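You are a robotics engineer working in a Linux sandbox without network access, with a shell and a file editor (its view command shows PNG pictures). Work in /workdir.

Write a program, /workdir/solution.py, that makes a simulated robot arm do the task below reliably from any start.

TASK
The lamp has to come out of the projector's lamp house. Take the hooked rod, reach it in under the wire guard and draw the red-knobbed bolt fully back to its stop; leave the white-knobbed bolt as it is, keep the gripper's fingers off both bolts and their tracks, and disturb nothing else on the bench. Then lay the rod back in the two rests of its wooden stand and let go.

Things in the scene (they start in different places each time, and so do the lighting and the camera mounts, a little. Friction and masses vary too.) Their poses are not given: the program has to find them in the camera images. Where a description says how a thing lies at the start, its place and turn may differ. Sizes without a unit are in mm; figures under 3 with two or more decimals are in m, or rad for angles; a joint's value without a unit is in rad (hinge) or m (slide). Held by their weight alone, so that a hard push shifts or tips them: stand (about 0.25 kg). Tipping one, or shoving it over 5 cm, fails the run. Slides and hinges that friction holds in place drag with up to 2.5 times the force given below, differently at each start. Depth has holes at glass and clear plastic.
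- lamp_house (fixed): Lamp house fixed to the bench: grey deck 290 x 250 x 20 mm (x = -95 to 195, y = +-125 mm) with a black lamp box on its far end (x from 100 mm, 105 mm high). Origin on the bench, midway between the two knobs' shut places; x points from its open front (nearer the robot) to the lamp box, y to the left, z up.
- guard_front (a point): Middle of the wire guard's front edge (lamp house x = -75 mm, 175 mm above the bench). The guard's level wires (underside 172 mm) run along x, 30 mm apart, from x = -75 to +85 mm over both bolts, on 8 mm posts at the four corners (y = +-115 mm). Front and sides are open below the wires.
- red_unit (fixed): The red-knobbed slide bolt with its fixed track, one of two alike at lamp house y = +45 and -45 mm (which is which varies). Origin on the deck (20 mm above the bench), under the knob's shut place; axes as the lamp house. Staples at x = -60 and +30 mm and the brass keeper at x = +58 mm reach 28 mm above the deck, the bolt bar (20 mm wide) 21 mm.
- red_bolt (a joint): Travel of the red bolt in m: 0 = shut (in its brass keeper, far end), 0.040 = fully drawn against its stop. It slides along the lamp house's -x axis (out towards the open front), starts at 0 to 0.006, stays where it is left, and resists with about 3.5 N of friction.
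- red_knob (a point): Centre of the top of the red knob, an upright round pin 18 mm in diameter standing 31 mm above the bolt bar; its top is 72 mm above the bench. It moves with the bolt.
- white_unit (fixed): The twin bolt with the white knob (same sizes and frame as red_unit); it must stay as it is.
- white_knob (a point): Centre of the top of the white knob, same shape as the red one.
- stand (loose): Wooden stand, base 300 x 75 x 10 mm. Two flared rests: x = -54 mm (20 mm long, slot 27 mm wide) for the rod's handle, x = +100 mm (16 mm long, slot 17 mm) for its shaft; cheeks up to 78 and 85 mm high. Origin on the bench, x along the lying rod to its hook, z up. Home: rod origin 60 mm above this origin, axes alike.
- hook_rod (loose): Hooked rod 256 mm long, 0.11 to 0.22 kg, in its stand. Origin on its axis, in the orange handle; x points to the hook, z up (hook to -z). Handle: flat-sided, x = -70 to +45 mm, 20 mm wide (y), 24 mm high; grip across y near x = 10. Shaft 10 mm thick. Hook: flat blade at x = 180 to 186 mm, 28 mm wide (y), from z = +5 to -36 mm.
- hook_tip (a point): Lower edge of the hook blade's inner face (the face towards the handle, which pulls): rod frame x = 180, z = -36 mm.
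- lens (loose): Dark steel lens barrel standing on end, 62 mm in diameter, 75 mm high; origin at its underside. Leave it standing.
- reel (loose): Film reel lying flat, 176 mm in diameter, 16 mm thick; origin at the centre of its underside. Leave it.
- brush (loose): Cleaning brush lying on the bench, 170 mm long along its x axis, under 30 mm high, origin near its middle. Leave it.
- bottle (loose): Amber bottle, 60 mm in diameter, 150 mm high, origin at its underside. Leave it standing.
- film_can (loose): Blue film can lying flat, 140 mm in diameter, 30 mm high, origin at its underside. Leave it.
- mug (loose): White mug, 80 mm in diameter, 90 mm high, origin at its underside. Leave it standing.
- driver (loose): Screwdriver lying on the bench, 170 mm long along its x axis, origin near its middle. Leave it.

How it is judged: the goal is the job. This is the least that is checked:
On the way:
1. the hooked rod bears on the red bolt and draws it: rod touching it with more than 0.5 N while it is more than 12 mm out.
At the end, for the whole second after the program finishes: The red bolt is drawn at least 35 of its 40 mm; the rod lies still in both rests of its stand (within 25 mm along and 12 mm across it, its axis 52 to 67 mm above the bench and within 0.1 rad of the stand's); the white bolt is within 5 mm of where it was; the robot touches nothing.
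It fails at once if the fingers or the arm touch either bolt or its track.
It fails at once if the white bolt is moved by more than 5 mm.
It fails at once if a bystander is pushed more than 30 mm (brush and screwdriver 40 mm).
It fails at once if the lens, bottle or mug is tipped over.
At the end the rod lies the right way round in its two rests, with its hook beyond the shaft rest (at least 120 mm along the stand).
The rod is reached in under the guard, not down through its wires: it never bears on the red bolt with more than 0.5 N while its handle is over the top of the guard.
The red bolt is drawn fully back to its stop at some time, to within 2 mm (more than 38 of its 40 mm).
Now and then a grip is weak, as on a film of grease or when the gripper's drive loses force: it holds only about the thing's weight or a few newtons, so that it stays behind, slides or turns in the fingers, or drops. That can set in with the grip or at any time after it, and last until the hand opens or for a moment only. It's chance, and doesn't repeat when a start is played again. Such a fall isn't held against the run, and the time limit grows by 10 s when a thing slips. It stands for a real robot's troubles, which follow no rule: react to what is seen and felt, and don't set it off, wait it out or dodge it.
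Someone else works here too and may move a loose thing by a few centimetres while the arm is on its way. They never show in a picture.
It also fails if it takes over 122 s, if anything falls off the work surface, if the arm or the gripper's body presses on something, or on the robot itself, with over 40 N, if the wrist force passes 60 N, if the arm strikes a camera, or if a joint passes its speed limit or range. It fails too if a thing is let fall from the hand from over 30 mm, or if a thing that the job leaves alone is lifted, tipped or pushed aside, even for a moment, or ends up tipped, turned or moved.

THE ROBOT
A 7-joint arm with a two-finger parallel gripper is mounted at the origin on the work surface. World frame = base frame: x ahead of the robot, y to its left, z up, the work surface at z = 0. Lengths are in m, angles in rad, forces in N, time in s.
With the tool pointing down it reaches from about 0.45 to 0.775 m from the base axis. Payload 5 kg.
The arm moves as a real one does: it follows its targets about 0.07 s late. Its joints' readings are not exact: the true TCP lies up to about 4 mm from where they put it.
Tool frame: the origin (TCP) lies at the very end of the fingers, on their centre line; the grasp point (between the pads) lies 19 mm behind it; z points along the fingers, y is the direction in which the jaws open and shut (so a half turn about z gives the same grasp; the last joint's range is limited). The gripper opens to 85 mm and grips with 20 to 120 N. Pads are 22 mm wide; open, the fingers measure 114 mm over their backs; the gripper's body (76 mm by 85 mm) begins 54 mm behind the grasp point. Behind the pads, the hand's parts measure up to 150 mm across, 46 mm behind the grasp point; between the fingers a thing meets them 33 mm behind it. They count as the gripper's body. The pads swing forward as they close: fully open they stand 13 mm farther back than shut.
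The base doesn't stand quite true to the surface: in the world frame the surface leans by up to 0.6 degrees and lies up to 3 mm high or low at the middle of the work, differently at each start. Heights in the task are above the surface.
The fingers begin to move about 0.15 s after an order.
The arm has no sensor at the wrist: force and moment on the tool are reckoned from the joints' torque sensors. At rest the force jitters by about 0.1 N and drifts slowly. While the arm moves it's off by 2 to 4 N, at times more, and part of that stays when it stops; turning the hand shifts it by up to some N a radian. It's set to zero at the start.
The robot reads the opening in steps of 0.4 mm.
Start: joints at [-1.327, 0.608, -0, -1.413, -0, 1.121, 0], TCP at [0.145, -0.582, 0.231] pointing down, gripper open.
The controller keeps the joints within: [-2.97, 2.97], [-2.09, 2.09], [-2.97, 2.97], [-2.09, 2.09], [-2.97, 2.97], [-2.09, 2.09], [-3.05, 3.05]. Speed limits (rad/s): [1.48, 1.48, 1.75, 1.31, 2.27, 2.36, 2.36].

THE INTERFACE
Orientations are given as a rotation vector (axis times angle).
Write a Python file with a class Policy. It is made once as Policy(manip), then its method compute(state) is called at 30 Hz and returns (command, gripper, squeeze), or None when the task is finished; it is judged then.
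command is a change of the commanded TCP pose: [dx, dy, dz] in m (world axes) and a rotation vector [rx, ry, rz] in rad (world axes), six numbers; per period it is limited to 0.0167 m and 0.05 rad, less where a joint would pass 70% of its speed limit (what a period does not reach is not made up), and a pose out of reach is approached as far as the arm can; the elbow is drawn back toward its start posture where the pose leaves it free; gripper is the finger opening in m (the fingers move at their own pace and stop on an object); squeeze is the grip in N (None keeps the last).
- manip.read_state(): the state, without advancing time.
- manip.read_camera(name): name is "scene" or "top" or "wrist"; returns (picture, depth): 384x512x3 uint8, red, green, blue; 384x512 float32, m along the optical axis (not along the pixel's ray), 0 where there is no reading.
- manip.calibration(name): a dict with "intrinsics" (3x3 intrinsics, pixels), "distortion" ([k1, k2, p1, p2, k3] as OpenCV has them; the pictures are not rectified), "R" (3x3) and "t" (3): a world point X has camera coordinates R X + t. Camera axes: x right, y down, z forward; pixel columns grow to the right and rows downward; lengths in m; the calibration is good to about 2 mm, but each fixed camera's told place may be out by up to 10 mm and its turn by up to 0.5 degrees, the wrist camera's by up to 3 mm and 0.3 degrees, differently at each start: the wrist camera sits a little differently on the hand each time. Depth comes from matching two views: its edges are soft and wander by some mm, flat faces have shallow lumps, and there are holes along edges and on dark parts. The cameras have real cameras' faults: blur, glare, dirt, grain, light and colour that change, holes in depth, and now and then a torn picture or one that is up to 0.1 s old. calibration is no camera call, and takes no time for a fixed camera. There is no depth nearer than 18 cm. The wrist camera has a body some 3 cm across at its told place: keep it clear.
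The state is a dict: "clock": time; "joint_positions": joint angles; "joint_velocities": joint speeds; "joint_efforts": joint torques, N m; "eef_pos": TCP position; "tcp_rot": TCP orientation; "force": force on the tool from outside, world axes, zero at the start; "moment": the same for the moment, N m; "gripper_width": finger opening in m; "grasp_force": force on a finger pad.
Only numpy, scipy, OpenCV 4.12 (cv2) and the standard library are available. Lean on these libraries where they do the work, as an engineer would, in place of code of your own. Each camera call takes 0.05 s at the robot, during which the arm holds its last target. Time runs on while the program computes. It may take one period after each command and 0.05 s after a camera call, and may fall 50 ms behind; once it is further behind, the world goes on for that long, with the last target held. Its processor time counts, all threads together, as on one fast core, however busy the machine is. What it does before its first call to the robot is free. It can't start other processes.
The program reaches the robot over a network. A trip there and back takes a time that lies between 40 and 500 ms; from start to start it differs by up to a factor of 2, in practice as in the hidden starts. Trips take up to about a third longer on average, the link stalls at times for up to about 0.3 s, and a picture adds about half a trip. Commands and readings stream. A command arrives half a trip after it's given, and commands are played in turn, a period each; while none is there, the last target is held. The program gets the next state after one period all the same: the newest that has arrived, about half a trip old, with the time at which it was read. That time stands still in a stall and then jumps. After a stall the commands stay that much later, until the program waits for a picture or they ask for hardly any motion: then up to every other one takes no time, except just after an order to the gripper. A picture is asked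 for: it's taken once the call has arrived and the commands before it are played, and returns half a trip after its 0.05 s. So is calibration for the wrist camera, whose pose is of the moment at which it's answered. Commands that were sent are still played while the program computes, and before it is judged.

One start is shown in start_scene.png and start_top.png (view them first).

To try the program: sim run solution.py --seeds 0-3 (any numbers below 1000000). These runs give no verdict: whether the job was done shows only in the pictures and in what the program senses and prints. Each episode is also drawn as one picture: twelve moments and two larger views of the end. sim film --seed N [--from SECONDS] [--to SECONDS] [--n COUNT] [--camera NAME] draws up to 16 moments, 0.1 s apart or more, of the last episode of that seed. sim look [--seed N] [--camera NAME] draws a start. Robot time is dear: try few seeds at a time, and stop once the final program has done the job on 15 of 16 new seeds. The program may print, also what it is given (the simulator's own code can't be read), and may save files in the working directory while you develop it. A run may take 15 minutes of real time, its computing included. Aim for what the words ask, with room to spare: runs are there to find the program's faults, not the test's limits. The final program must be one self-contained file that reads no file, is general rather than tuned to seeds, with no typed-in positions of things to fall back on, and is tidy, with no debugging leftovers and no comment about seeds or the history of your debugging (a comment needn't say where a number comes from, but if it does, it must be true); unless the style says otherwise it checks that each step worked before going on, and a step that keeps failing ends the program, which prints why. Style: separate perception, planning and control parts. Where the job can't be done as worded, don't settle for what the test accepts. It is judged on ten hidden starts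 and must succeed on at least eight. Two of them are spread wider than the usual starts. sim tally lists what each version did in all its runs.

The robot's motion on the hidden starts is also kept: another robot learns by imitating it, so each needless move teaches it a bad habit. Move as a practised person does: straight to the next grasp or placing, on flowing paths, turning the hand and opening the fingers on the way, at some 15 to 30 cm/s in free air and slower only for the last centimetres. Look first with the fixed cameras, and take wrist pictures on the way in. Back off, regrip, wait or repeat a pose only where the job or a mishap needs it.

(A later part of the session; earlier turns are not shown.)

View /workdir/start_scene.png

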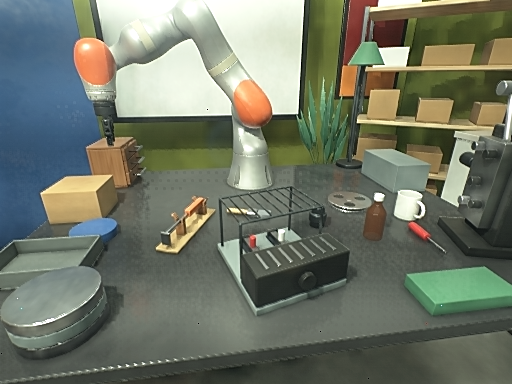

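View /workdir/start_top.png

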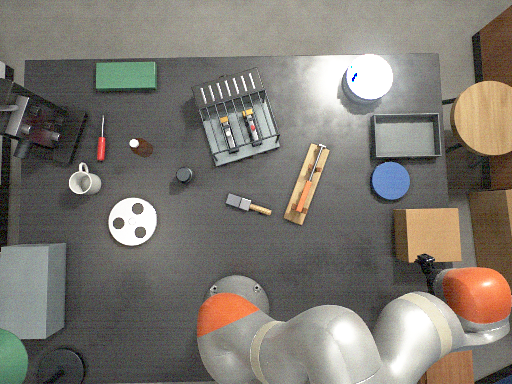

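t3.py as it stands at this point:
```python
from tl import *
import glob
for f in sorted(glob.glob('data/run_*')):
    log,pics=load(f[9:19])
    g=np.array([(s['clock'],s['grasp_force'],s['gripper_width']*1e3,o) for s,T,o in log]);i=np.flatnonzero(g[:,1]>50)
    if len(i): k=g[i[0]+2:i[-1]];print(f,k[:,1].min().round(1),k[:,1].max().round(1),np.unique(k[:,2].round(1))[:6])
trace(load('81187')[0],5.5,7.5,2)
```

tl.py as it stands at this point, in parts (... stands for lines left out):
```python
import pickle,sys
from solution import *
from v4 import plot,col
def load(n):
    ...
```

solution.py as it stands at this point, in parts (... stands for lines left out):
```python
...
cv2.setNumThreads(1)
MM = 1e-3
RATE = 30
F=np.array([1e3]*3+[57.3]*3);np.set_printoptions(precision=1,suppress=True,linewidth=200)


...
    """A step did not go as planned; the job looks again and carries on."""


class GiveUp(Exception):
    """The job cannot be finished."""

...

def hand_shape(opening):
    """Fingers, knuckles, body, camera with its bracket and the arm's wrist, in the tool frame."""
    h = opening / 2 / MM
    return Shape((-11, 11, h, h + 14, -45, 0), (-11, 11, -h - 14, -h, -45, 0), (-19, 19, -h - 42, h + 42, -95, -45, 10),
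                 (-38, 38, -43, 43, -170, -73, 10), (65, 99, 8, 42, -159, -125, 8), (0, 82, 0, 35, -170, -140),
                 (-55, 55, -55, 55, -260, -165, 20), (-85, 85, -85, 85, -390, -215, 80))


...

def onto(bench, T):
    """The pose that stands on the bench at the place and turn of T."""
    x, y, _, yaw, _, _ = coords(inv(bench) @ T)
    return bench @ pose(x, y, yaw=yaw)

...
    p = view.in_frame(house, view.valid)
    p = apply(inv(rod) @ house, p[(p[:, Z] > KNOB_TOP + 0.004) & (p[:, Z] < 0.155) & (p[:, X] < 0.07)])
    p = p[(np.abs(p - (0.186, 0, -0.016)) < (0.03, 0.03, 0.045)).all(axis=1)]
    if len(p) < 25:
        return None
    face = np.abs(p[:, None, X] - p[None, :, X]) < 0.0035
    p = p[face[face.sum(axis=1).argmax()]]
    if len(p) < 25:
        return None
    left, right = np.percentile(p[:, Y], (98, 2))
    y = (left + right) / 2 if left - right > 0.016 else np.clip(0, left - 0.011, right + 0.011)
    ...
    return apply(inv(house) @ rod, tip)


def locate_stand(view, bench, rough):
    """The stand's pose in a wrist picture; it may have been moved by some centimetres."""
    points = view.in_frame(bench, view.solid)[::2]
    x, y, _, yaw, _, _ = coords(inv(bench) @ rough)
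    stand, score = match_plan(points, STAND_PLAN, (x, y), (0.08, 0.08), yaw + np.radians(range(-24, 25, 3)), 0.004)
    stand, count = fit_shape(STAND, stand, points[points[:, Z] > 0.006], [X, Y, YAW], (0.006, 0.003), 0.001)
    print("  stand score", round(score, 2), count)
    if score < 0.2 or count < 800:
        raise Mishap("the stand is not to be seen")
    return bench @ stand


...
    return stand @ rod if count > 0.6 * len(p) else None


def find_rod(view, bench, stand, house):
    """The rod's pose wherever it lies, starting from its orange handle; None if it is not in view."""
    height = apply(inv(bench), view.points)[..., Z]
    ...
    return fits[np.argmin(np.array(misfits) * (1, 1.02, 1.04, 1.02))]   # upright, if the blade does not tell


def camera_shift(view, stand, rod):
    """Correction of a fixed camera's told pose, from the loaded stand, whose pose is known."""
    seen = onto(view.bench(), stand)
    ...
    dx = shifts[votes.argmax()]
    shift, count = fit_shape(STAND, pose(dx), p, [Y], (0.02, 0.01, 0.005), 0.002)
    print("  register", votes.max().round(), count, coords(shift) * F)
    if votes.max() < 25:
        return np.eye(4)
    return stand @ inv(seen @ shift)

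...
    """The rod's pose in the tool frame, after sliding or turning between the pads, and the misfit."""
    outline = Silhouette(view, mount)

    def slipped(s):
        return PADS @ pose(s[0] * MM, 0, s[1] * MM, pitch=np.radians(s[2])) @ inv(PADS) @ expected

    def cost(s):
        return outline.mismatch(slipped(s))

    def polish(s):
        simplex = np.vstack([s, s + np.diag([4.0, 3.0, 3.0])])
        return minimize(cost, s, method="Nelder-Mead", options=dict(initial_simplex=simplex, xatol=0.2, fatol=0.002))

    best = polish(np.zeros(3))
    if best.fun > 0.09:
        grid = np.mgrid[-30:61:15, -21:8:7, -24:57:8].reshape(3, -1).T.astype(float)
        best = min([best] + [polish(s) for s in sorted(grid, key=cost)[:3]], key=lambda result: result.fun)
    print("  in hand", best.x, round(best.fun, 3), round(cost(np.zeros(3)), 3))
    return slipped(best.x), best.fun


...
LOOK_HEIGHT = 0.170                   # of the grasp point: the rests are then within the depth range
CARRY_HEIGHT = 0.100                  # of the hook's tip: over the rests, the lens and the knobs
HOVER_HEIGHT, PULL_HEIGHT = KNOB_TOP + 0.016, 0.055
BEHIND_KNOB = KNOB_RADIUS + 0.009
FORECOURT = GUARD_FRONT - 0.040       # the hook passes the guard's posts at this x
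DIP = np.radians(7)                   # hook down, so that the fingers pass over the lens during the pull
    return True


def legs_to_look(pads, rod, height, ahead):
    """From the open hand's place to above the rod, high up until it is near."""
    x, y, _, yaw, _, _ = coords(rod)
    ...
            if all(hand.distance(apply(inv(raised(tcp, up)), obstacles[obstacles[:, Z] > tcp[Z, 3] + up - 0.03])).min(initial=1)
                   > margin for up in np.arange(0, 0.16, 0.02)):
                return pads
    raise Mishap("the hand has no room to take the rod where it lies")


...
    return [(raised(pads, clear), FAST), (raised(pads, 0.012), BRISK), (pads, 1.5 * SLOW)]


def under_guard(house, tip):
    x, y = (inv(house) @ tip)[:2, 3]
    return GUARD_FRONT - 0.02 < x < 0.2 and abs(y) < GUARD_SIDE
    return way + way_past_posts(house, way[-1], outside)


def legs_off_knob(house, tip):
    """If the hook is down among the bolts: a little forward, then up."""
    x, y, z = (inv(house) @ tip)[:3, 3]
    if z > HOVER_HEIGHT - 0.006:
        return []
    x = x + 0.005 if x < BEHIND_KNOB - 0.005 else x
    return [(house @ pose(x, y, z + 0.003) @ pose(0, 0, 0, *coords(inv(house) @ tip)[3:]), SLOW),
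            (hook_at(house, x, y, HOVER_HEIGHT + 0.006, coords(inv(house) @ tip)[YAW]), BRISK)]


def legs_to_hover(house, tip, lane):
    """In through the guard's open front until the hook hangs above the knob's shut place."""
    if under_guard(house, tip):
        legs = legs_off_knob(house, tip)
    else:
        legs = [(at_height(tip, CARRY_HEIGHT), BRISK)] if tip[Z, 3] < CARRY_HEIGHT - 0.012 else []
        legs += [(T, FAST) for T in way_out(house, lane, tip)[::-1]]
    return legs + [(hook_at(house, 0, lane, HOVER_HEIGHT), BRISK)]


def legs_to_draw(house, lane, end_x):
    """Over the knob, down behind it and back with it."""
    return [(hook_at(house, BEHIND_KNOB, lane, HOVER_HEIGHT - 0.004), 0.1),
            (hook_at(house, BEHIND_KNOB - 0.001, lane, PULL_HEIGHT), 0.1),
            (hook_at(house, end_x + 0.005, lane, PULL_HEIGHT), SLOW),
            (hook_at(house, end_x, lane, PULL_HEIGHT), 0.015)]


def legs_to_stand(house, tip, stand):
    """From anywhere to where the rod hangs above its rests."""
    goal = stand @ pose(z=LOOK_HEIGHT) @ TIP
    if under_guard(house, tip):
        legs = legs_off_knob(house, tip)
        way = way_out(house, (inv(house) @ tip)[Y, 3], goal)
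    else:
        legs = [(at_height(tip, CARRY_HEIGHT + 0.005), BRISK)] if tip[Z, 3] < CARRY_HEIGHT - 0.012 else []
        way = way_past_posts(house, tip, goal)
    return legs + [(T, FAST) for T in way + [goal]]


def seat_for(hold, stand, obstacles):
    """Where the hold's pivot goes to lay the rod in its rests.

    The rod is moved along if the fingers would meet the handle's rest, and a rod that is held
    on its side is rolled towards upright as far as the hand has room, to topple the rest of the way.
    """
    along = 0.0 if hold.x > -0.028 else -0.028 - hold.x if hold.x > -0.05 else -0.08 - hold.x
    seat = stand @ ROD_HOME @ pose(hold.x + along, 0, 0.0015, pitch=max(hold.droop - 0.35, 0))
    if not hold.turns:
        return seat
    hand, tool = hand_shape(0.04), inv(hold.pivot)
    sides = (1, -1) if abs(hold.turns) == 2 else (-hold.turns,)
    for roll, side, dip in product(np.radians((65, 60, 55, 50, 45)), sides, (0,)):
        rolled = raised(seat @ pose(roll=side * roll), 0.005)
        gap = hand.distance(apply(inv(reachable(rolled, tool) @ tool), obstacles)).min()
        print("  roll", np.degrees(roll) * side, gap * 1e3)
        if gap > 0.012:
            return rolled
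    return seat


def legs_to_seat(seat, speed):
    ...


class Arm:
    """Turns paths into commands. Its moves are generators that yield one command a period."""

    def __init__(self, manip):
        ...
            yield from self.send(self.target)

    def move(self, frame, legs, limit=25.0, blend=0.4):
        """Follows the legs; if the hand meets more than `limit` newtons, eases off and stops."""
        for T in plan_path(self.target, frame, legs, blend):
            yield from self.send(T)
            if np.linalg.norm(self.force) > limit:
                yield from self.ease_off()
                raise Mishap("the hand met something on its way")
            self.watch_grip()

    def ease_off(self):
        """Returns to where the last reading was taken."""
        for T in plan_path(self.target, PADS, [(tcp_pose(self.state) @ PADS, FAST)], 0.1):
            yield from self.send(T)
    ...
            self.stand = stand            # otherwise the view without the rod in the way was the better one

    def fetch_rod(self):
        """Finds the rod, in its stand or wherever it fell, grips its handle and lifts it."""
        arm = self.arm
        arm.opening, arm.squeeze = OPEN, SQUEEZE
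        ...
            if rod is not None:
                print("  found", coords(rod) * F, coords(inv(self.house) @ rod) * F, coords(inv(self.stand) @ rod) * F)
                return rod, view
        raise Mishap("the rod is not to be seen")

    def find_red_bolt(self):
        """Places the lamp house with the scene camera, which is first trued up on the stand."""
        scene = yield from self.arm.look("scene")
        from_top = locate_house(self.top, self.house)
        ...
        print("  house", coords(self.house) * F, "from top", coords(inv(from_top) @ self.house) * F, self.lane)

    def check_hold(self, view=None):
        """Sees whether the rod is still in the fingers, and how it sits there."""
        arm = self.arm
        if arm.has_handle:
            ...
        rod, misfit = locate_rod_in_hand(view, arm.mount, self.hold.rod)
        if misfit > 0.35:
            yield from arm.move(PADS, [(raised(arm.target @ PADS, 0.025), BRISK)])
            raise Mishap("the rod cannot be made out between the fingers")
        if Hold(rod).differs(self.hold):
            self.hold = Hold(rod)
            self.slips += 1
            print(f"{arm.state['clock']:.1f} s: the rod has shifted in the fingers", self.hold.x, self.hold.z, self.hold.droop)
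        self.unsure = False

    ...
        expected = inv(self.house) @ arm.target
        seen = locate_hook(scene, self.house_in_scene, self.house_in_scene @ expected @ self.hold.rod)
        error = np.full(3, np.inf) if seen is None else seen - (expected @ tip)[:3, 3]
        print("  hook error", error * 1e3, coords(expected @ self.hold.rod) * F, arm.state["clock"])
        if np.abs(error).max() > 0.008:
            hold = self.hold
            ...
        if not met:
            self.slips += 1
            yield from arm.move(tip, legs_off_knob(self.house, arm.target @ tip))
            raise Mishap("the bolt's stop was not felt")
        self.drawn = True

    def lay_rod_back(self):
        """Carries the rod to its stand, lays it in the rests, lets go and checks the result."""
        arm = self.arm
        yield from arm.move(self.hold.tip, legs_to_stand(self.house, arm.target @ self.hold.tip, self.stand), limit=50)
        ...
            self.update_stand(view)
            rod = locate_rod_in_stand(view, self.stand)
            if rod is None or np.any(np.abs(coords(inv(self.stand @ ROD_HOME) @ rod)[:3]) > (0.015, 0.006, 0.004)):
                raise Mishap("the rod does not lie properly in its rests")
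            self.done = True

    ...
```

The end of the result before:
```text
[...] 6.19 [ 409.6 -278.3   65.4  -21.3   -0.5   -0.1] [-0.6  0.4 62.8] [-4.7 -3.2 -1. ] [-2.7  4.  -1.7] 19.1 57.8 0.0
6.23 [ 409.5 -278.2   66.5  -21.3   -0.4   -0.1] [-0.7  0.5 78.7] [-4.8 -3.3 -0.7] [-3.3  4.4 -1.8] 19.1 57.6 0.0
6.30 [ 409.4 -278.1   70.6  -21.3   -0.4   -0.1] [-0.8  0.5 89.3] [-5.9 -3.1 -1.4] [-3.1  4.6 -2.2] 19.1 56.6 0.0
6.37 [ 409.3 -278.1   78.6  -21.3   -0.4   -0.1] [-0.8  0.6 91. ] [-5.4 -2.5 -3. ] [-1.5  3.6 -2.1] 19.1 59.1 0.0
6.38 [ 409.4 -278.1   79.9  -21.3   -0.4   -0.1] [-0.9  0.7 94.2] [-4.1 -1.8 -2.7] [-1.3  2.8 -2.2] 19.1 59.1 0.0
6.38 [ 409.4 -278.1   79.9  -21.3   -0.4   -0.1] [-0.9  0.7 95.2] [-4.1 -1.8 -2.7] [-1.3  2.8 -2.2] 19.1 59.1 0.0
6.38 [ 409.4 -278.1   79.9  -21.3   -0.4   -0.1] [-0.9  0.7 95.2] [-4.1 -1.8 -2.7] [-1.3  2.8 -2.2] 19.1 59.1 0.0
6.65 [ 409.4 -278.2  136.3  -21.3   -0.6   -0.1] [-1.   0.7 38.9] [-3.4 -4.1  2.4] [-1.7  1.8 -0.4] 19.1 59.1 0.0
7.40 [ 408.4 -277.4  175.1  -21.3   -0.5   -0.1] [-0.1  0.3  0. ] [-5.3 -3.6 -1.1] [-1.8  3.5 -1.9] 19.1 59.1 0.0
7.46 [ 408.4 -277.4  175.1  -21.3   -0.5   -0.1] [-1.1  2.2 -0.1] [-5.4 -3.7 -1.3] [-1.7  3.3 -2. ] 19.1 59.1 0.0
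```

```bash
cd /workdir; python3 - <<'E'
def sub(f,*pairs):
    s=open(f).read()
    for a,b in pairs:
        assert a in s,(f,a); s=s.replace(a,b)
    open(f,'w').write(s)
def cut(f,a,b,new):
    s=open(f).read();i=s.index(a);j=s.index(b,i) if b else len(s);open(f,'w').write(s[:i]+new+s[j:])
A,B,C,D,E='parts/a_head.py','parts/b_perc.py','parts/c_plan.py','parts/d_ctrl.py','parts/e_job.py'
cut(A,'class GiveUp','def pose(','')
sub(A,('''    h = opening / 2 / MM
    return Shape((-11, 11, h, h + 14, -45, 0), (-11, 11, -h - 14, -h, -45, 0), (-19, 19, -h - 42, h + 42, -95, -45, 10),
''','''    h = opening / 2 / MM
    span = max(h + 33, 64)
    return Shape((-12, 12, h, h + 15, -45, 0), (-12, 12, -h - 15, -h, -45, 0), (-20, 20, -span, span, -95, -42, 12),
'''),("RATE = 30\nF=np.array([1e3]*3+[57.3]*3);np.set_printoptions(precision=1,suppress=True,linewidth=200)\n","RATE = 30\n"))

cut(B,'def find_rod','def camera_shift','''def handle_candidates(view, mask):
    """Rod poses that the orange blobs of about a handle's length suggest, either way round."""
    hue, saturation, _ = cv2.split(cv2.cvtColor(cv2.GaussianBlur(view.picture, (5, 5), 0), cv2.COLOR_RGB2HSV))
    for max_hue, min_saturation in ((11, 110), (13, 80), (16, 110), (19, 50)):
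        orange = mask & ((hue <= max_hue) | (hue > 176)) & (saturation > min_saturation)
        blobs = cv2.morphologyEx(orange.astype(np.uint8), cv2.MORPH_CLOSE, np.ones((3, 3)))
        _, labels, stats, _ = cv2.connectedComponentsWithStats(cv2.morphologyEx(blobs, cv2.MORPH_OPEN, np.ones((5, 5))))
        for label in 1 + np.flatnonzero(stats[1:, cv2.CC_STAT_AREA] > 150):
            blob = view.points[(labels == label) & orange]
            centre = blob.mean(axis=0)
            axis = np.linalg.svd(blob - centre, full_matrices=False)[2][0]
            if 0.04 < np.ptp(np.percentile((blob - centre) @ axis, (1, 99))) < 0.14:
                for d in (axis, -axis):
                    front = centre + d * np.percentile((blob - centre) @ d, 99)
                    yield pose(*front, np.arctan2(d[Y], d[X]), -np.arcsin(d[Z])) @ pose(-0.047, 0, -0.010)


def find_rod(view, bench, stand, house):
    """The rod's pose wherever it lies; None if it is not in view."""
    height = apply(inv(bench), view.points)[..., Z]
    loose = view.solid & (height > 0.007) & (height < 0.16)
    for shape, frame in ((STAND, stand), (HOUSE, house)):
        loose[loose] = shape.distance(view.in_frame(frame, loose)) > 0.004
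    points = view.points[loose]

    def support(rod):
        """Number of 5 mm pieces of the rod that are seen where they should be."""
        p = apply(inv(rod), points)
        p = p[np.hypot(p[:, Y], p[:, Z]) < 0.02]
        return len(np.unique(p[np.abs(ROD.distance(p)) < 0.004, X] // 0.005))

    start = max(handle_candidates(view, loose), key=support, default=None)
    if start is None:
        return None
    p = apply(inv(start), points)
    points = points[(np.hypot(p[:, Y], p[:, Z]) < 0.045) & (p[:, X] > -0.085) & (p[:, X] < 0.2)]
    fits = [fit_shape(ROD, start @ pose(roll=k * np.pi / 2), points, list(range(6)), (0.006, 0.003), 0.001)[0]
            for k in range(4)]
    scores = np.array([np.maximum(1 - np.abs(ROD.distance(apply(inv(T), points))) / 0.003, 0).sum() for T in fits])
    rod = fits[np.argmax(scores * (1, 0.99, 0.98, 0.99))]     # upright, unless the blade tells otherwise
    print("  rolls", scores, len(points), support(start), support(rod))
    return rod if support(rod) >= 30 else None


def obstacles_round(view, rod):
    """Points near a lying rod that are not the rod, with the space hidden behind them filled in."""
    p = view.points[view.valid]
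    p = p[np.linalg.norm((p - rod[:3, 3])[:, :2], axis=1) < 0.25]
    local = apply(inv(rod), p)
    behind = apply(inv(rod), view.pose[:3, 3]) - local
    behind /= np.linalg.norm(behind, axis=1, keepdims=True)
    is_rod = np.hypot(local[:, Y], local[:, Z]) < 0.09
    is_rod[is_rod] = np.min([ROD.distance(local[is_rod] + behind[is_rod] * s) for s in (0, 0.012, 0.025, 0.04)], axis=0) < 0.004
    is_rod &= (p[:, Z] > np.percentile(p[:, Z], 30) + 0.004)
    p = thinned(p[~is_rod])
    tall = p[(p[:, Z] > 0.025) & (p[:, Z] < 0.13)]
    rays = tall - view.pose[:3, 3]
    hidden = np.vstack([tall + rays * (drop / -rays[:, Z:]) for drop in np.arange(0.008, 0.1, 0.008)])
    hidden = hidden[(hidden[:, Z] > 0.01) & (ROD.distance(apply(inv(rod), hidden)) > 0.004)]
    return thinned(np.vstack([p, hidden]))


def thinned(points, cell=0.004):
    return points[np.unique(np.rint(points / cell) @ (1e6, 1e3, 1), return_index=True)[1]]


def clutter(top, house_from_top, house, stand):
    """What the first view from above showed standing round the stand."""
    p = top.in_frame(house_from_top, top.solid)
    p = apply(house, np.vstack([p[(p[:, Z] > 0.015) & (p[:, Z] < 0.2)], GUARD]))
    local = apply(inv(stand), p)
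    beside = (np.abs(local[:, Y]) > 0.06) | (np.abs(local[:, X] - 0.045) > 0.18)
    return p[beside & (np.linalg.norm(local, axis=1) < 0.5)]


''')
sub(B,("    if votes.max() < 25:\n","    if votes.max() < 25 or np.abs(shift[:2, 3]).max() > 0.02:\n"),
 ("    if len(p) < 25:\n        return None\n    face","    if len(p) < 15:\n        return None\n    face"),("    if len(p) < 25:\n        return None\n    left","    if len(p) < 15:\n        return None\n    left"),
 ("pose(s[0] * MM, 0, s[1] * MM, pitch=np.radians(s[2]))","pose(s[0] * MM, s[3] * MM, s[1] * MM, pitch=np.radians(s[2]))"),
 ("        return outline.mismatch(slipped(s))","        return outline.mismatch(slipped(s)) + 0.004 * s[3] ** 2"),
 ("np.diag([4.0, 3.0, 3.0])","np.diag([4.0, 3.0, 3.0, -0.7])"),("np.zeros(3))\n    if best.fun","np.zeros(4))\n    if best.fun"),("cost(np.zeros(3))","cost(np.zeros(4))"),
 ("np.mgrid[-30:61:15, -21:8:7, -24:57:8].reshape(3, -1).T.astype(float)","np.mgrid[-30:61:15, -21:8:7, -24:57:8, 0:1].reshape(4, -1).T.astype(float)"),
 ("    def slipped(s):\n","    def slipped(s):\n        \"\"\"s: mm forward, mm up, degrees of droop and mm sideways, which takes up the mount's error.\"\"\"\n"),
 ("    return slipped(best.x), best.fun","    return slipped(best.x * (1, 1, 1, 0)), best.fun"),
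 ('''    points = view.in_frame(bench, view.solid)[::2]
''','''    points = view.in_frame(bench, view.solid)[::2]
    p = apply(inv(rough) @ bench, points)
    on_rest = p[(p[:, Z] > 0.068) & (p[:, Z] < 0.09) & (np.abs(p[:, X] - 0.1) < 0.05) & (np.abs(np.abs(p[:, Y]) - 0.03) < 0.021)]
    base = p[(np.abs(p[:, Z] - 0.01) < 0.002) & (np.abs(p[:, X] - 0.045) < 0.14) & (np.abs(p[:, Y]) < 0.045)]
    if min(len(on_rest), len(base)) > 100 and np.percentile(np.abs(STAND.distance(on_rest)), 90) < 0.0018 \\
            and np.percentile(np.abs(base[:, Y]), 99) < 0.039 and trust:
        return rough
'''),("def locate_stand(view, bench, rough):","def locate_stand(view, bench, rough, trust=False):"))
# the quick test stands on its own
cut(B,'def locate_stand','    x, y, _, yaw','''def stand_unmoved(view, stand):
    """Whether the shaft's rest and the base's edges are still where they were."""
    p = view.in_frame(stand, view.solid)
    p = p[np.abs(p[:, Y]) < 0.048]
    cheeks = p[(np.abs(p[:, Z] - 0.079) < 0.011) & (np.abs(p[:, X] - 0.1) < 0.05) & (np.abs(p[:, Y]) > 0.009)]
    base = p[(np.abs(p[:, Z] - 0.01) < 0.002) & (np.abs(p[:, X] - 0.045) < 0.14)]
    return (min(len(cheeks), len(base)) > 100 and np.percentile(np.abs(STAND.distance(cheeks)), 90) < 0.0018
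            and np.percentile(np.abs(base[:, Y]), 99) < 0.039)


def locate_stand(view, bench, rough):
    """The stand's pose in a wrist picture; it may have been moved by some centimetres."""
    points = view.in_frame(bench, view.solid)[::2]
''')

cut(C,'def legs_to_look','def under_guard','''def backed_off(pads, distance):
    """The pads drawn back along the fingers."""
    return pads @ pose(z=distance)


def legs_to_look(pads, thing, height, ahead):
    """From the open hand's place to above a thing, high up until it is near."""
    x, y, _, yaw, _, _ = coords(thing)
    look = pose(x, y, height, yaw) @ pose(ahead)
    a, b = coords(pads), coords(look)
    distance = np.linalg.norm(b[:2] - a[:2])
    if a[Z] < min(b[Z] - 0.02, 0.22):
        clear = backed_off(pads, APPROACH) if a[Z] < 0.1 else pads
        return [(clear, BRISK), (at_height(clear, min(height, 0.24)), FAST), (look, FAST)]
    if distance < 0.15 or a[Z] < b[Z] + 0.02:
        return [(look, FAST)]
    via = b + (a - b) * 0.12 / distance
    via[Z] = a[Z] - 0.01
    return [(poses(via), FAST), (look, FAST)]


def grasp_on_fallen_rod(rod, obstacles, opening):
    """A pose for the pads on the handle that the hand can come down to untouched; None if there is none."""
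    hand, tool = hand_shape(opening), inv(PADS)

    def clear(pads):
        p = apply(inv(pads @ tool), obstacles)
        return hand.distance(p[(p[:, Z] < 0.01) & (np.abs(p[:, :2]) < 0.11).all(axis=1)]).min(initial=1) > 0.004

    x, y, z, yaw, pitch, roll = coords(squared(rod))
    for lean, along in product((pitch, min(pitch, 0) - 0.17), (GRIP_X, -0.005, 0.022, -0.02, -0.035, -0.05)):
        for lift in np.arange(0, 0.016, 0.003):
            pads = backed_off(reachable(pose(*apply(rod, (along, 0, 0)), yaw, lean, roll), tool), lift)
            way = [backed_off(pads, s) for s in np.arange(0, APPROACH, 0.015)]
            way += [raised(backed_off(pads, APPROACH), s) for s in np.arange(0, 0.14, 0.015)]
            if all(clear(T) for T in way):
                return pads
    return None


def legs_to_grasp(pads):
    return [(backed_off(pads, APPROACH), FAST), (backed_off(pads, 0.012), BRISK), (pads, 1.5 * SLOW)]


def free_of_stand(rod, stand):
    """A small move of a lying rod after which it can rise without catching under the rests' flares."""
    axis = np.arange(-0.065, 0.181, 0.005)
    points = np.vstack([np.outer(axis, (1, 0, 0)), [(0.183, y, z) for y in (-0.01, 0.01) for z in (-0.032, -0.016)]])
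    radii = np.r_[np.where(axis < 0.04, 0.010, 0.005), [0.003] * 4]

    def snag(T):
        return max((radii - STAND.distance(apply(inv(stand) @ raised(T, up), points))).max()
                   for up in np.arange(0, 0.1, 0.005))

    moves = sorted(product((0, -0.012, 0.012, -0.024, 0.024), repeat=2), key=lambda m: np.abs(m).sum())
    options = [raised(squared(rod) @ pose(y=a, yaw=(b - a) / 0.15) @ inv(squared(rod)) @ rod, 0.004) for a, b in moves]
    return min(options, key=lambda T: max(snag(T), 0.002))


''')
cut(C,'def legs_off_knob','def legs_to_stand','''def legs_off_knob(house, tip):
    """If the hook is down among the bolts: a little forward, off the knob, then up."""
    x, y, z, yaw, pitch, roll = coords(inv(house) @ tip)
    if z > HOVER_HEIGHT - 0.006 or not under_guard(house, tip):
        return []
    x = min(x + 0.007, max(x, BEHIND_KNOB))
    return [(house @ pose(x, y, z + 0.003, yaw, pitch, roll), SLOW),
            (house @ pose(x, y, HOVER_HEIGHT + 0.006, yaw, pitch, roll), BRISK)]


def legs_to_height(house, tip):
    """Up to where the hook can travel."""
    if under_guard(house, tip):
        return legs_off_knob(house, tip)
    return [(at_height(tip, CARRY_HEIGHT + 0.005), BRISK)] if tip[Z, 3] < CARRY_HEIGHT - 0.012 else []


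def legs_to_hover(house, tip, lane):
    """In through the guard's open front and over the knob, until the hook hangs just behind it."""
    way = [] if under_guard(house, tip) else way_out(house, lane, tip)[::-1]
    return (legs_to_height(house, tip) + [(T, FAST) for T in way]
            + [(hook_at(house, BEHIND_KNOB, lane, HOVER_HEIGHT), BRISK)])


def legs_to_draw(house, lane, end_x):
    """Down behind the knob and back with it."""
    return [(hook_at(house, BEHIND_KNOB, lane, KNOB_TOP + 0.004), 0.1),
            (hook_at(house, BEHIND_KNOB - 0.001, lane, PULL_HEIGHT), 0.1),
            (hook_at(house, end_x + 0.005, lane, PULL_HEIGHT), SLOW),
            (hook_at(house, end_x, lane, PULL_HEIGHT), 0.015)]


''')
cut(C,'def legs_to_stand',None,'''def legs_to_stand(house, tip, stand):
    """From anywhere to where the rod hangs above its rests."""
    goal = stand @ pose(z=LOOK_HEIGHT) @ TIP
    if under_guard(house, tip):
        way = way_out(house, (inv(house) @ tip)[Y, 3], goal)
    else:
        way = way_past_posts(house, tip, goal)
    return legs_to_height(house, tip) + [(T, FAST) for T in way + [goal]]


def seat_for(hold, stand):
    """Where the hold's pivot goes to lay the rod in its rests, with the fingers clear of the handle's rest."""
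    x = max(hold.x, -0.028) if hold.x > -0.05 else -0.08
    return stand @ ROD_HOME @ pose(x, 0, 0.0015, pitch=max(hold.droop - 0.35, 0))


def righting_seat(hold, stand, obstacles):
    """For a rod held on its side: rolled as far towards upright as the hand has room, to topple the rest."""
    hand, tool = hand_shape(0.04), inv(hold.pivot)
    sides = (1, -1) if abs(hold.turns) == 2 else (-hold.turns,)
    for roll, side in product(np.radians((68, 63, 58, 53, 48)), sides):
        seat = raised(seat_for(hold, stand) @ pose(roll=side * roll), 0.004)
        gap = hand.distance(apply(inv(reachable(seat, tool) @ tool), obstacles)).min()
        print("  roll", np.degrees(roll) * side, gap * 1e3)
        if gap > 0.012:
            return seat
    return None


def legs_to_seat(seat, speed):
    return [(raised(seat, 0.05), FAST), (raised(seat, 0.014), speed), (seat, SLOW)]
''')
sub(C,("BEHIND_KNOB =","APPROACH = 0.05                       # the last stretch to a grasp runs along the fingers\nBEHIND_KNOB ="))
E
cat > parts/d_ctrl.py <<'E'


# ======================================================================================
# Control
# ======================================================================================

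OPEN, NARROW, SLIM, SHUT = 0.085, 0.065, 0.042, 0.0
SQUEEZE, LIGHT_SQUEEZE = 60.0, 20.0


class Arm:
    """Turns paths into commands. Its moves are generators that yield one command a period."""

    def __init__(self, manip):
        self.manip = manip
        self.cameras = {name: Camera(manip.calibration(name)) for name in ("top", "scene", "wrist")}
        self.state = manip.read_state()
        self.target = tcp_pose(self.state)
        self.mount = inv(self.target) @ self.cameras["wrist"].pose
        self.opening, self.squeeze = OPEN, SQUEEZE
        self.holding = False              # whether the fingers should have something between them
        self.steady_grip = None           # pad force to expect while nothing slides; None: not watched
        self.bias = np.zeros(3)
        self.idle = RATE                  # periods since the target last moved

    @property
    def force(self):
        return np.array(self.state["force"]) - self.bias

    @property
    def width(self):
        return self.state["gripper_width"]

    @property
    def empty(self):
        return self.width < 0.006

    @property
    def grips_firmly(self):
        return self.state["grasp_force"] > 0.8 * SQUEEZE

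    def send(self, T):
        turn = Rotation.from_matrix(T[:3, :3] @ self.target[:3, :3].T).as_rotvec()
        command = np.r_[T[:3, 3] - self.target[:3, 3], turn]
        self.idle = 0 if np.abs(command).max() > 1e-6 else self.idle + 1
        self.target = T
        yield command, self.opening, self.squeeze

    def pause(self, periods):
        for _ in range(periods):
            yield from self.send(self.target)

    def wait_for(self, condition, seconds):
        for _ in range(int(seconds * RATE)):
            if condition():
                return True
            yield from self.pause(1)
        return False

    def order_fingers(self, opening):
        self.opening, self.holding, self.steady_grip = opening, False, None
        yield from self.pause(1)

    def watch_grip(self):
        """A rod that slides between the pads makes their force flicker."""
        if self.holding and self.empty:
            raise Mishap("the rod has left the fingers")
        if self.steady_grip is not None and abs(self.state["grasp_force"] - self.steady_grip) > 1.5:
            raise Mishap("the grip faltered")

    def move(self, frame, legs, limit=25.0, blend=0.4):
        """Follows the legs; if the hand meets more than `limit` newtons, eases off and stops."""
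        limit = max(limit, np.linalg.norm(self.force) + 15)
        for T in plan_path(self.target, frame, legs, blend):
            yield from self.send(T)
            if np.linalg.norm(self.force) > limit:
                yield from self.ease_off()
                raise Mishap("the hand met something on its way")
            self.watch_grip()

    def ease_off(self):
        """Returns to where the last reading was taken."""
        for T in plan_path(self.target, PADS, [(tcp_pose(self.state) @ PADS, FAST)], 0.1):
            yield from self.send(T)

    def feel_for_stop(self, frame, goal, direction, span, resistance):
        """Creeps along `direction` to the goal; returns whether `resistance` N were met within `span` of it.

        The target keeps just ahead of the last reading (plus the arm's give under the load), so
        that neither the link's delay nor a stall can drive the stiff arm far into the stop.
        """
        path = list(plan_path(self.target, frame, [(goal, 0.008)], 0))
        for _ in range(7 * RATE):
            reached = (tcp_pose(self.state) @ frame)[:3, 3]
            left, load = (goal[:3, 3] - reached) @ direction, -self.force @ direction
            self.watch_grip()
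            if load > resistance and left < span:
                print("  stop", round(load, 1), round(left * 1e3 - 9, 1), self.state["clock"])
                return True
            if left < 0.0015 or load > 2 * resistance:
                break
            ahead = ((self.target @ frame)[:3, 3] - reached) @ direction
            yield from self.send(path.pop(0) if path and ahead < 0.0015 + load / 13e3 else self.target)
        return False

    def look(self, name, tare=True):
        """A picture with the arm at rest; with `tare`, the force reading is zeroed there too."""
        yield from self.pause(max(3 - self.idle, 0))
        picture, depth = self.manip.read_camera(name)
        self.state = self.manip.read_state()
        measured = tcp_pose(self.state)
        at_rest = np.abs(self.state["joint_velocities"]).max() < 0.02
        if at_rest and np.linalg.norm(measured[:3, 3] - self.target[:3, 3]) > 0.002:
            print("  resync", coords(inv(self.target) @ measured) * F)
            self.target = measured        # a limit of the controller has cut the path short
        if tare and np.linalg.norm(self.force) < 12:
            self.bias = np.array(self.state["force"])
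        camera = self.cameras[name]
        return View(camera, self.target @ self.mount if name == "wrist" else camera.pose, picture, depth)
E
cat > parts/e_job.py <<'E'


# ======================================================================================
# The job
# ======================================================================================

STOP_FORCE = 16.0                     # well above the bolt's greatest drag of 9 N
MAX_MISHAPS, MAX_GRASPS, LAST_START = 12, 7, 112.0


class Job:
    """What is known of the bench, and the steps, each a generator of commands."""

    def __init__(self, manip):
        self.arm = Arm(manip)
        self.top = self.scene = None      # the first views of the fixed cameras
        self.bench = None
        self.house = self.stand = self.rod = None
        self.house_from_top = self.house_in_scene = None
        self.lane = None                  # the red bolt's y in the lamp house
        self.hold = None
        self.hold_checked = False
        self.grasps = 0
        self.slips = 0                    # since the fingers last closed
        self.drawn = self.done = False

    def run(self):
        troubles = []
        while not self.done:
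            try:
                yield from self.next_step()
            except Mishap as mishap:
                troubles.append(str(mishap))
                self.report(mishap)
                self.arm.steady_grip, self.hold_checked = None, False
            repeating = len(troubles) >= 4 and len(set(troubles[-4:])) == 1
            if not self.done and (repeating or len(troubles) >= MAX_MISHAPS or self.grasps > MAX_GRASPS
                                  or self.arm.state["clock"] > LAST_START):
                self.report(f"giving up, as {troubles[-1] if troubles else 'the rod will not stay in the fingers'}")
                return
        self.report("the red bolt is drawn and the rod is back in its stand")

    def report(self, text):
        print(f"{self.arm.state['clock']:5.1f} s: {text}")

    def next_step(self):
        if self.top is None:
            return self.survey_bench()
        if not self.arm.holding:
            return self.fetch_rod()
        if not self.hold_checked:
            return self.check_hold()
        if self.lane is None:
            return self.find_red_bolt()
        if (not self.drawn and self.arm.grips_firmly and self.slips < 3
                and fit_for_drawing(self.hold, self.house, self.lane)):
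            return self.draw_bolt()
        return self.lay_rod_back()

    def survey_bench(self):
        top = yield from self.arm.look("top")
        self.house, self.stand = survey(top)
        self.top, self.rod = top, self.stand @ ROD_HOME

    def true_up_wrist(self, view):
        """On the first wrist picture: corrects the camera's mount and takes the bench's plane."""
        arm = self.arm
        arm.mount = pose(y=mount_offset(view, arm.mount, arm.width)) @ arm.mount
        view = View(view.camera, arm.target @ arm.mount, view.picture, view.depth)
        bench = view.bench()
        self.stand, self.bench = locate_stand(view, bench, self.stand), bench
        print("  stand", coords(self.stand) * F)
        return view

    def update_stand(self, view):
        if not stand_unmoved(view, self.stand):
            old = self.stand  # DBG
            self.stand = locate_stand(view, self.bench, self.stand)
            print("  stand moved", coords(inv(old) @ self.stand) * F)

    def fetch_rod(self):
        """Finds the rod, in its stand or wherever it fell, grips its handle and lifts it."""
        arm = self.arm
        arm.opening, arm.squeeze = OPEN, SQUEEZE
        if arm.target[Z, 3] < 0.08:
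            arm.opening = SLIM            # there may be little room round the fingers
            yield from arm.wait_for(lambda: arm.width > 0.035, 1.0)
        rod = None
        if np.linalg.norm((inv(self.stand) @ self.rod)[:2, 3]) < 0.04:
            yield from arm.move(PADS, legs_to_look(arm.target @ PADS, self.stand, LOOK_HEIGHT + 0.01, GRIP_X + 0.02))
            view = yield from arm.look("wrist")
            if self.bench is None:
                view = self.true_up_wrist(view)
            else:
                self.update_stand(view)
            rod = locate_rod_in_stand(view, self.stand)
        in_stand = rod is not None
        if in_stand:
            arm.opening, legs = NARROW, legs_to_grasp(rod @ pose(GRIP_X))
        else:
            rod, pads = yield from self.search_rod()
            arm.opening = SLIM
            legs = [(at_height(backed_off(pads, APPROACH), 0.22), FAST)] + legs_to_grasp(pads)
        self.rod = rod
        yield from arm.move(PADS, legs)
        yield from self.grip_rod()
        yield from self.lift_rod(in_stand)

    def search_rod(self):
        """Looks down on where the rod was last known; returns its pose and a grasp."""
        arm = self.arm
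        for height in (0.29, 0.42):
            yield from arm.move(PADS, legs_to_look(arm.target @ PADS, self.rod, height, 0.07))
            view = yield from arm.look("wrist")
            rod = find_rod(view, self.bench, self.stand, self.house)
            if rod is not None:
                self.rod = rod
                print("  found", coords(rod) * F, coords(inv(self.house) @ rod) * F, coords(inv(self.stand) @ rod) * F)
                pads = grasp_on_fallen_rod(rod, np.vstack([obstacles_round(view, rod), apply(self.house, GUARD)]), SLIM)
                if pads is None:
                    raise Mishap("the hand has no room to take the rod where it lies")
                print("  grasp", coords(inv(squared(rod)) @ pads) * F)
                return rod, pads
        raise Mishap("the rod is not to be seen")

    def grip_rod(self):
        arm = self.arm
        self.grasps += 1
        yield from arm.order_fingers(SHUT)
        if self.lane is None:
            self.scene = yield from arm.look("scene", tare=False)      # while the fingers close
        yield from arm.wait_for(lambda: arm.empty or arm.grips_firmly, 1.3)
        print("  grip", arm.width, arm.state["grasp_force"], arm.state["clock"])
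        if not (arm.grips_firmly and 0.015 < arm.width < 0.03):
            raise Mishap("the fingers get no firm grip on the handle")
        arm.holding = True
        self.hold, self.hold_checked, self.slips = Hold.of_grasp(arm.target, self.rod), False, 0

    def lift_rod(self, in_stand):
        arm, hold = self.arm, self.hold
        if in_stand:
            pivot = arm.target @ hold.pivot
            yield from arm.move(hold.pivot, [(raised(pivot, 0.02), BRISK), (raised(pivot, LOOK_HEIGHT - 0.06), FAST)])
            view = yield from arm.look("wrist")
            yield from self.check_hold(view)
            self.update_stand(view)
        else:
            tip = free_of_stand(arm.target @ hold.rod, self.stand) @ inv(hold.rod) @ hold.tip
            height = HOVER_HEIGHT + 0.006 if under_guard(self.house, tip) else CARRY_HEIGHT + 0.03
            yield from arm.move(hold.tip, [(tip, SLOW), (at_height(tip, max(height, tip[Z, 3] + 0.03)), BRISK)])

    def check_hold(self, view=None):
        """Sees whether the rod is still in the fingers, and how it sits there."""
        arm = self.arm
        self.rod = tcp_pose(arm.state) @ self.hold.rod
        if view is None and not arm.empty:
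            legs = legs_off_knob(self.house, arm.target @ self.hold.tip)
            if legs:
                yield from arm.move(self.hold.tip, legs)
            view = yield from arm.look("wrist")
        if arm.empty:
            arm.holding = False
            return
        rod, misfit = locate_rod_in_hand(view, arm.mount, self.hold.rod)
        if misfit > 0.35:
            arm.steady_grip = None
            yield from arm.move(PADS, [(raised(arm.target @ PADS, 0.015), BRISK)])
            raise Mishap("the rod cannot be made out between the fingers")
        if Hold(rod).differs(self.hold):
            self.hold = Hold(rod)
            self.slips += 1
            self.report("the rod has shifted in the fingers")
            print("  hold", self.hold.x, self.hold.z, self.hold.droop)
        arm.steady_grip = arm.state["grasp_force"] if arm.grips_firmly else None
        self.hold_checked = True

    def find_red_bolt(self):
        """Places the lamp house with the scene camera, which is first trued up on the stand."""
        scene, self.scene = self.scene, None
        scene = scene or (yield from self.arm.look("scene"))
        self.house_from_top = locate_house(self.top, self.house)
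        self.house_in_scene = centre_on_knobs(scene, locate_house(scene, self.house_from_top))
        self.lane = BOLT_Y * red_side([(self.top, self.house_from_top), (scene, self.house_in_scene)])
        self.house = onto(self.bench, camera_shift(scene, self.stand, self.rod) @ self.house_in_scene)
        print("  house", coords(self.house) * F, "from top", coords(inv(self.house_from_top) @ self.house) * F, self.lane)

    def draw_bolt(self):
        """Brings the hook behind the red knob, checks that in a picture, and pulls until the stop is felt."""
        arm, hold = self.arm, self.hold
        yield from arm.move(hold.tip, legs_to_hover(self.house, arm.target @ hold.tip, self.lane))
        scene = yield from arm.look("scene")
        arm.watch_grip()
        hand = inv(self.house) @ arm.target
        seen = locate_hook(scene, self.house_in_scene, self.house_in_scene @ hand @ hold.rod)
        error = np.zeros(3) if seen is None else seen - (hand @ hold.tip)[:3, 3]
        print("  hook error", seen is not None and error * 1e3, coords(hand @ hold.rod) * F, arm.state["clock"])
        if seen is None or np.abs(error).max() > 0.008:
            yield from self.check_hold()
            if self.hold is not hold or not arm.holding:
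                return
        house = self.house @ pose(*-error)
        stop = KNOB_RADIUS - BOLT_TRAVEL
        margin = 0.004 if seen is None else 0.0
        yield from arm.move(hold.tip, legs_to_draw(house, self.lane, stop - 0.0015 + margin), limit=35, blend=0.25)
        beyond = hook_at(house, stop - 0.009, self.lane, PULL_HEIGHT)
        if not (yield from arm.feel_for_stop(hold.tip, beyond, -house[:3, X], 0.013 + margin, STOP_FORCE)):
            self.slips += 1
            raise Mishap("the bolt's stop was not felt")
        self.drawn = True

    def lay_rod_back(self):
        """Carries the rod to its stand, lays it in the rests, lets go and checks the result."""
        arm = self.arm
        yield from arm.move(self.hold.tip, legs_to_stand(self.house, arm.target @ self.hold.tip, self.stand))
        view = yield from arm.look("wrist")
        yield from self.check_hold(view)
        if not arm.holding:
            return
        self.update_stand(view)
        hold = self.hold
        seat = seat_for(hold, self.stand)
        if hold.turns:
            seat = righting_seat(hold, self.stand, clutter(self.top, self.house_from_top, self.house, self.stand))
            if seat is None:
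                raise Mishap("the hand has no room to turn the rod upright")
        arm.squeeze, arm.steady_grip = LIGHT_SQUEEZE, None      # so that the rests can level the rod
        yield from arm.move(hold.pivot, legs_to_seat(seat, SLOW if self.slips or hold.turns else BRISK))
        self.rod = self.stand @ ROD_HOME
        yield from arm.order_fingers(SLIM if hold.turns else NARROW)
        if self.drawn:
            yield from self.check_bolt()                        # while the fingers open
        if not (yield from arm.wait_for(lambda: arm.width > 0.035, 1.5)):
            raise Mishap("the fingers do not open")
        above = self.stand @ pose(GRIP_X, 0, LOOK_HEIGHT)
        yield from arm.move(PADS, [(backed_off(arm.target @ PADS, APPROACH), FAST), (above, FAST)])
        if self.drawn:
            yield from self.check_rod_home()

    def check_bolt(self):
        """If a post hides the knob, the stop that was felt has to do."""
        scene = yield from self.arm.look("scene", tare=False)
        knob = locate_knob(scene, self.house_in_scene, np.sign(self.lane))
        print("  knob", knob is not None and knob * 1e3)
        if knob is not None and knob[X] > 0.005 - BOLT_TRAVEL:
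            self.drawn = False
            self.report("the red knob is not at its stop")

    def check_rod_home(self):
        view = yield from self.arm.look("wrist")
        self.update_stand(view)
        rod = locate_rod_in_stand(view, self.stand)
        if rod is None or np.any(np.abs((inv(self.stand @ ROD_HOME) @ rod)[:3, 3]) > (0.015, 0.006, 0.004)):
            raise Mishap("the rod does not lie properly in its rests")
        self.done = True


class Policy:
    def __init__(self, manip):
        self.job = Job(manip)
        self.steps = self.job.run()

    def compute(self, state):
        self.job.arm.state = state
        return next(self.steps, None)
E
cat > build.sh <<'E'
cat parts/[a-e]_*.py > full.py
echo "F=np.array([1e3]*3+[57.3]*3);np.set_printoptions(precision=1,suppress=True,linewidth=200)" >> full.py
cat parts/[a-e]_*.py | grep -v -e 'print("  ' -e '# DBG' > solution.py
(cat full.py; echo "FAULT=None"; cat parts/z_debug.py) > dbg.py
E
sed -i 's/from solution import/from full import/' tl.py; sh build.sh
cat > t3.py <<'E'
from tl import *
import time
for n,k in(('81187',5),('81187',6),('19069',-1),('96414',-1)):
  log,pics=load(n);h,s=survey(pics[0]);b=pics[1].bench();s=locate_stand(pics[1],b,s);r=locate_rod_in_stand(pics[1],s)
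  hs=centre_on_knobs(pics[2],locate_house(pics[2],h));h=onto(b,camera_shift(pics[2],s,r)@hs);print('unmoved',stand_unmoved(pics[3],s),[stand_unmoved(pics[3],s@pose(*q)) for q in((.003,0),(-.003,0),(0,.003),(0,-.003),(.1*0,0,0,.03))])
  v=pics[k];t=time.time();f=find_rod(v,b,s,h);print(n,f is not None and coords(f)*F,time.time()-t)
  if f is None: continue
  t=time.time();o=np.vstack([obstacles_round(v,f),apply(h,GUARD)]);t1=time.time();g=grasp_on_fallen_rod(f,o,SLIM);print(len(o),g is not None and coords(inv(squared(f))@g)*F,t1-t,time.time()-t1)
  t=time.time();print(coords(inv(squared(f))@squared(free_of_stand(f,s)))*F,time.time()-t)
E
python3 t3.py | grep -v -e score -e knobs -e regis -e '  rod'
```

```text
unmoved True [np.True_, np.True_, np.False_, np.False_, np.False_]
  rolls [1872.5 2057.1 1909.3 1971.9] 2943 51 52
81187 [ 368.4 -114.3   15.   -13.6   -1.2   91. ] 0.17602038383483887
21664 False 0.0872344970703125 0.22686243057250977
[ 0.1  0.1  4.  -0.   0.  -0. ] 0.042481184005737305
unmoved True [np.True_, np.True_, np.False_, np.False_, np.False_]
  rolls [1092.2 1166.6 1113.8 1131.6] 1796 51 52
81187 [ 367.2 -113.2   15.1  -13.9   -1.2   88.9] 0.17014169692993164
25759 False 0.06481432914733887 0.2679719924926758
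[ 0.1 -0.1  4.   0.   0.  -0. ] 0.058518171310424805
unmoved True [np.True_, np.True_, np.False_, np.False_, np.False_]
  rolls [1450.5 1377.3 1434.3 1431.2] 3977 47 46
19069 [488.1 186.6  27.5 -30.7  -9.9  -0.3] 0.17571139335632324
31663 False 0.07682228088378906 0.3925485610961914
[ 0.7 -0.   3.9  0.   0.   0. ] 0.048211097717285156
unmoved True [np.True_, np.True_, np.False_, np.False_, np.True_]
  rolls [2249.9 2598.8 2310.4 2354.9] 3136 46 48
96414 [ 469.  -210.2   60.5  -11.3   11.3  126.5] 0.17658400535583496
20932 False 0.07161259651184082 0.1619429588317871
[-0.8 14.3  3.2 -0.   0.   0. ] 0.05385255813598633
```

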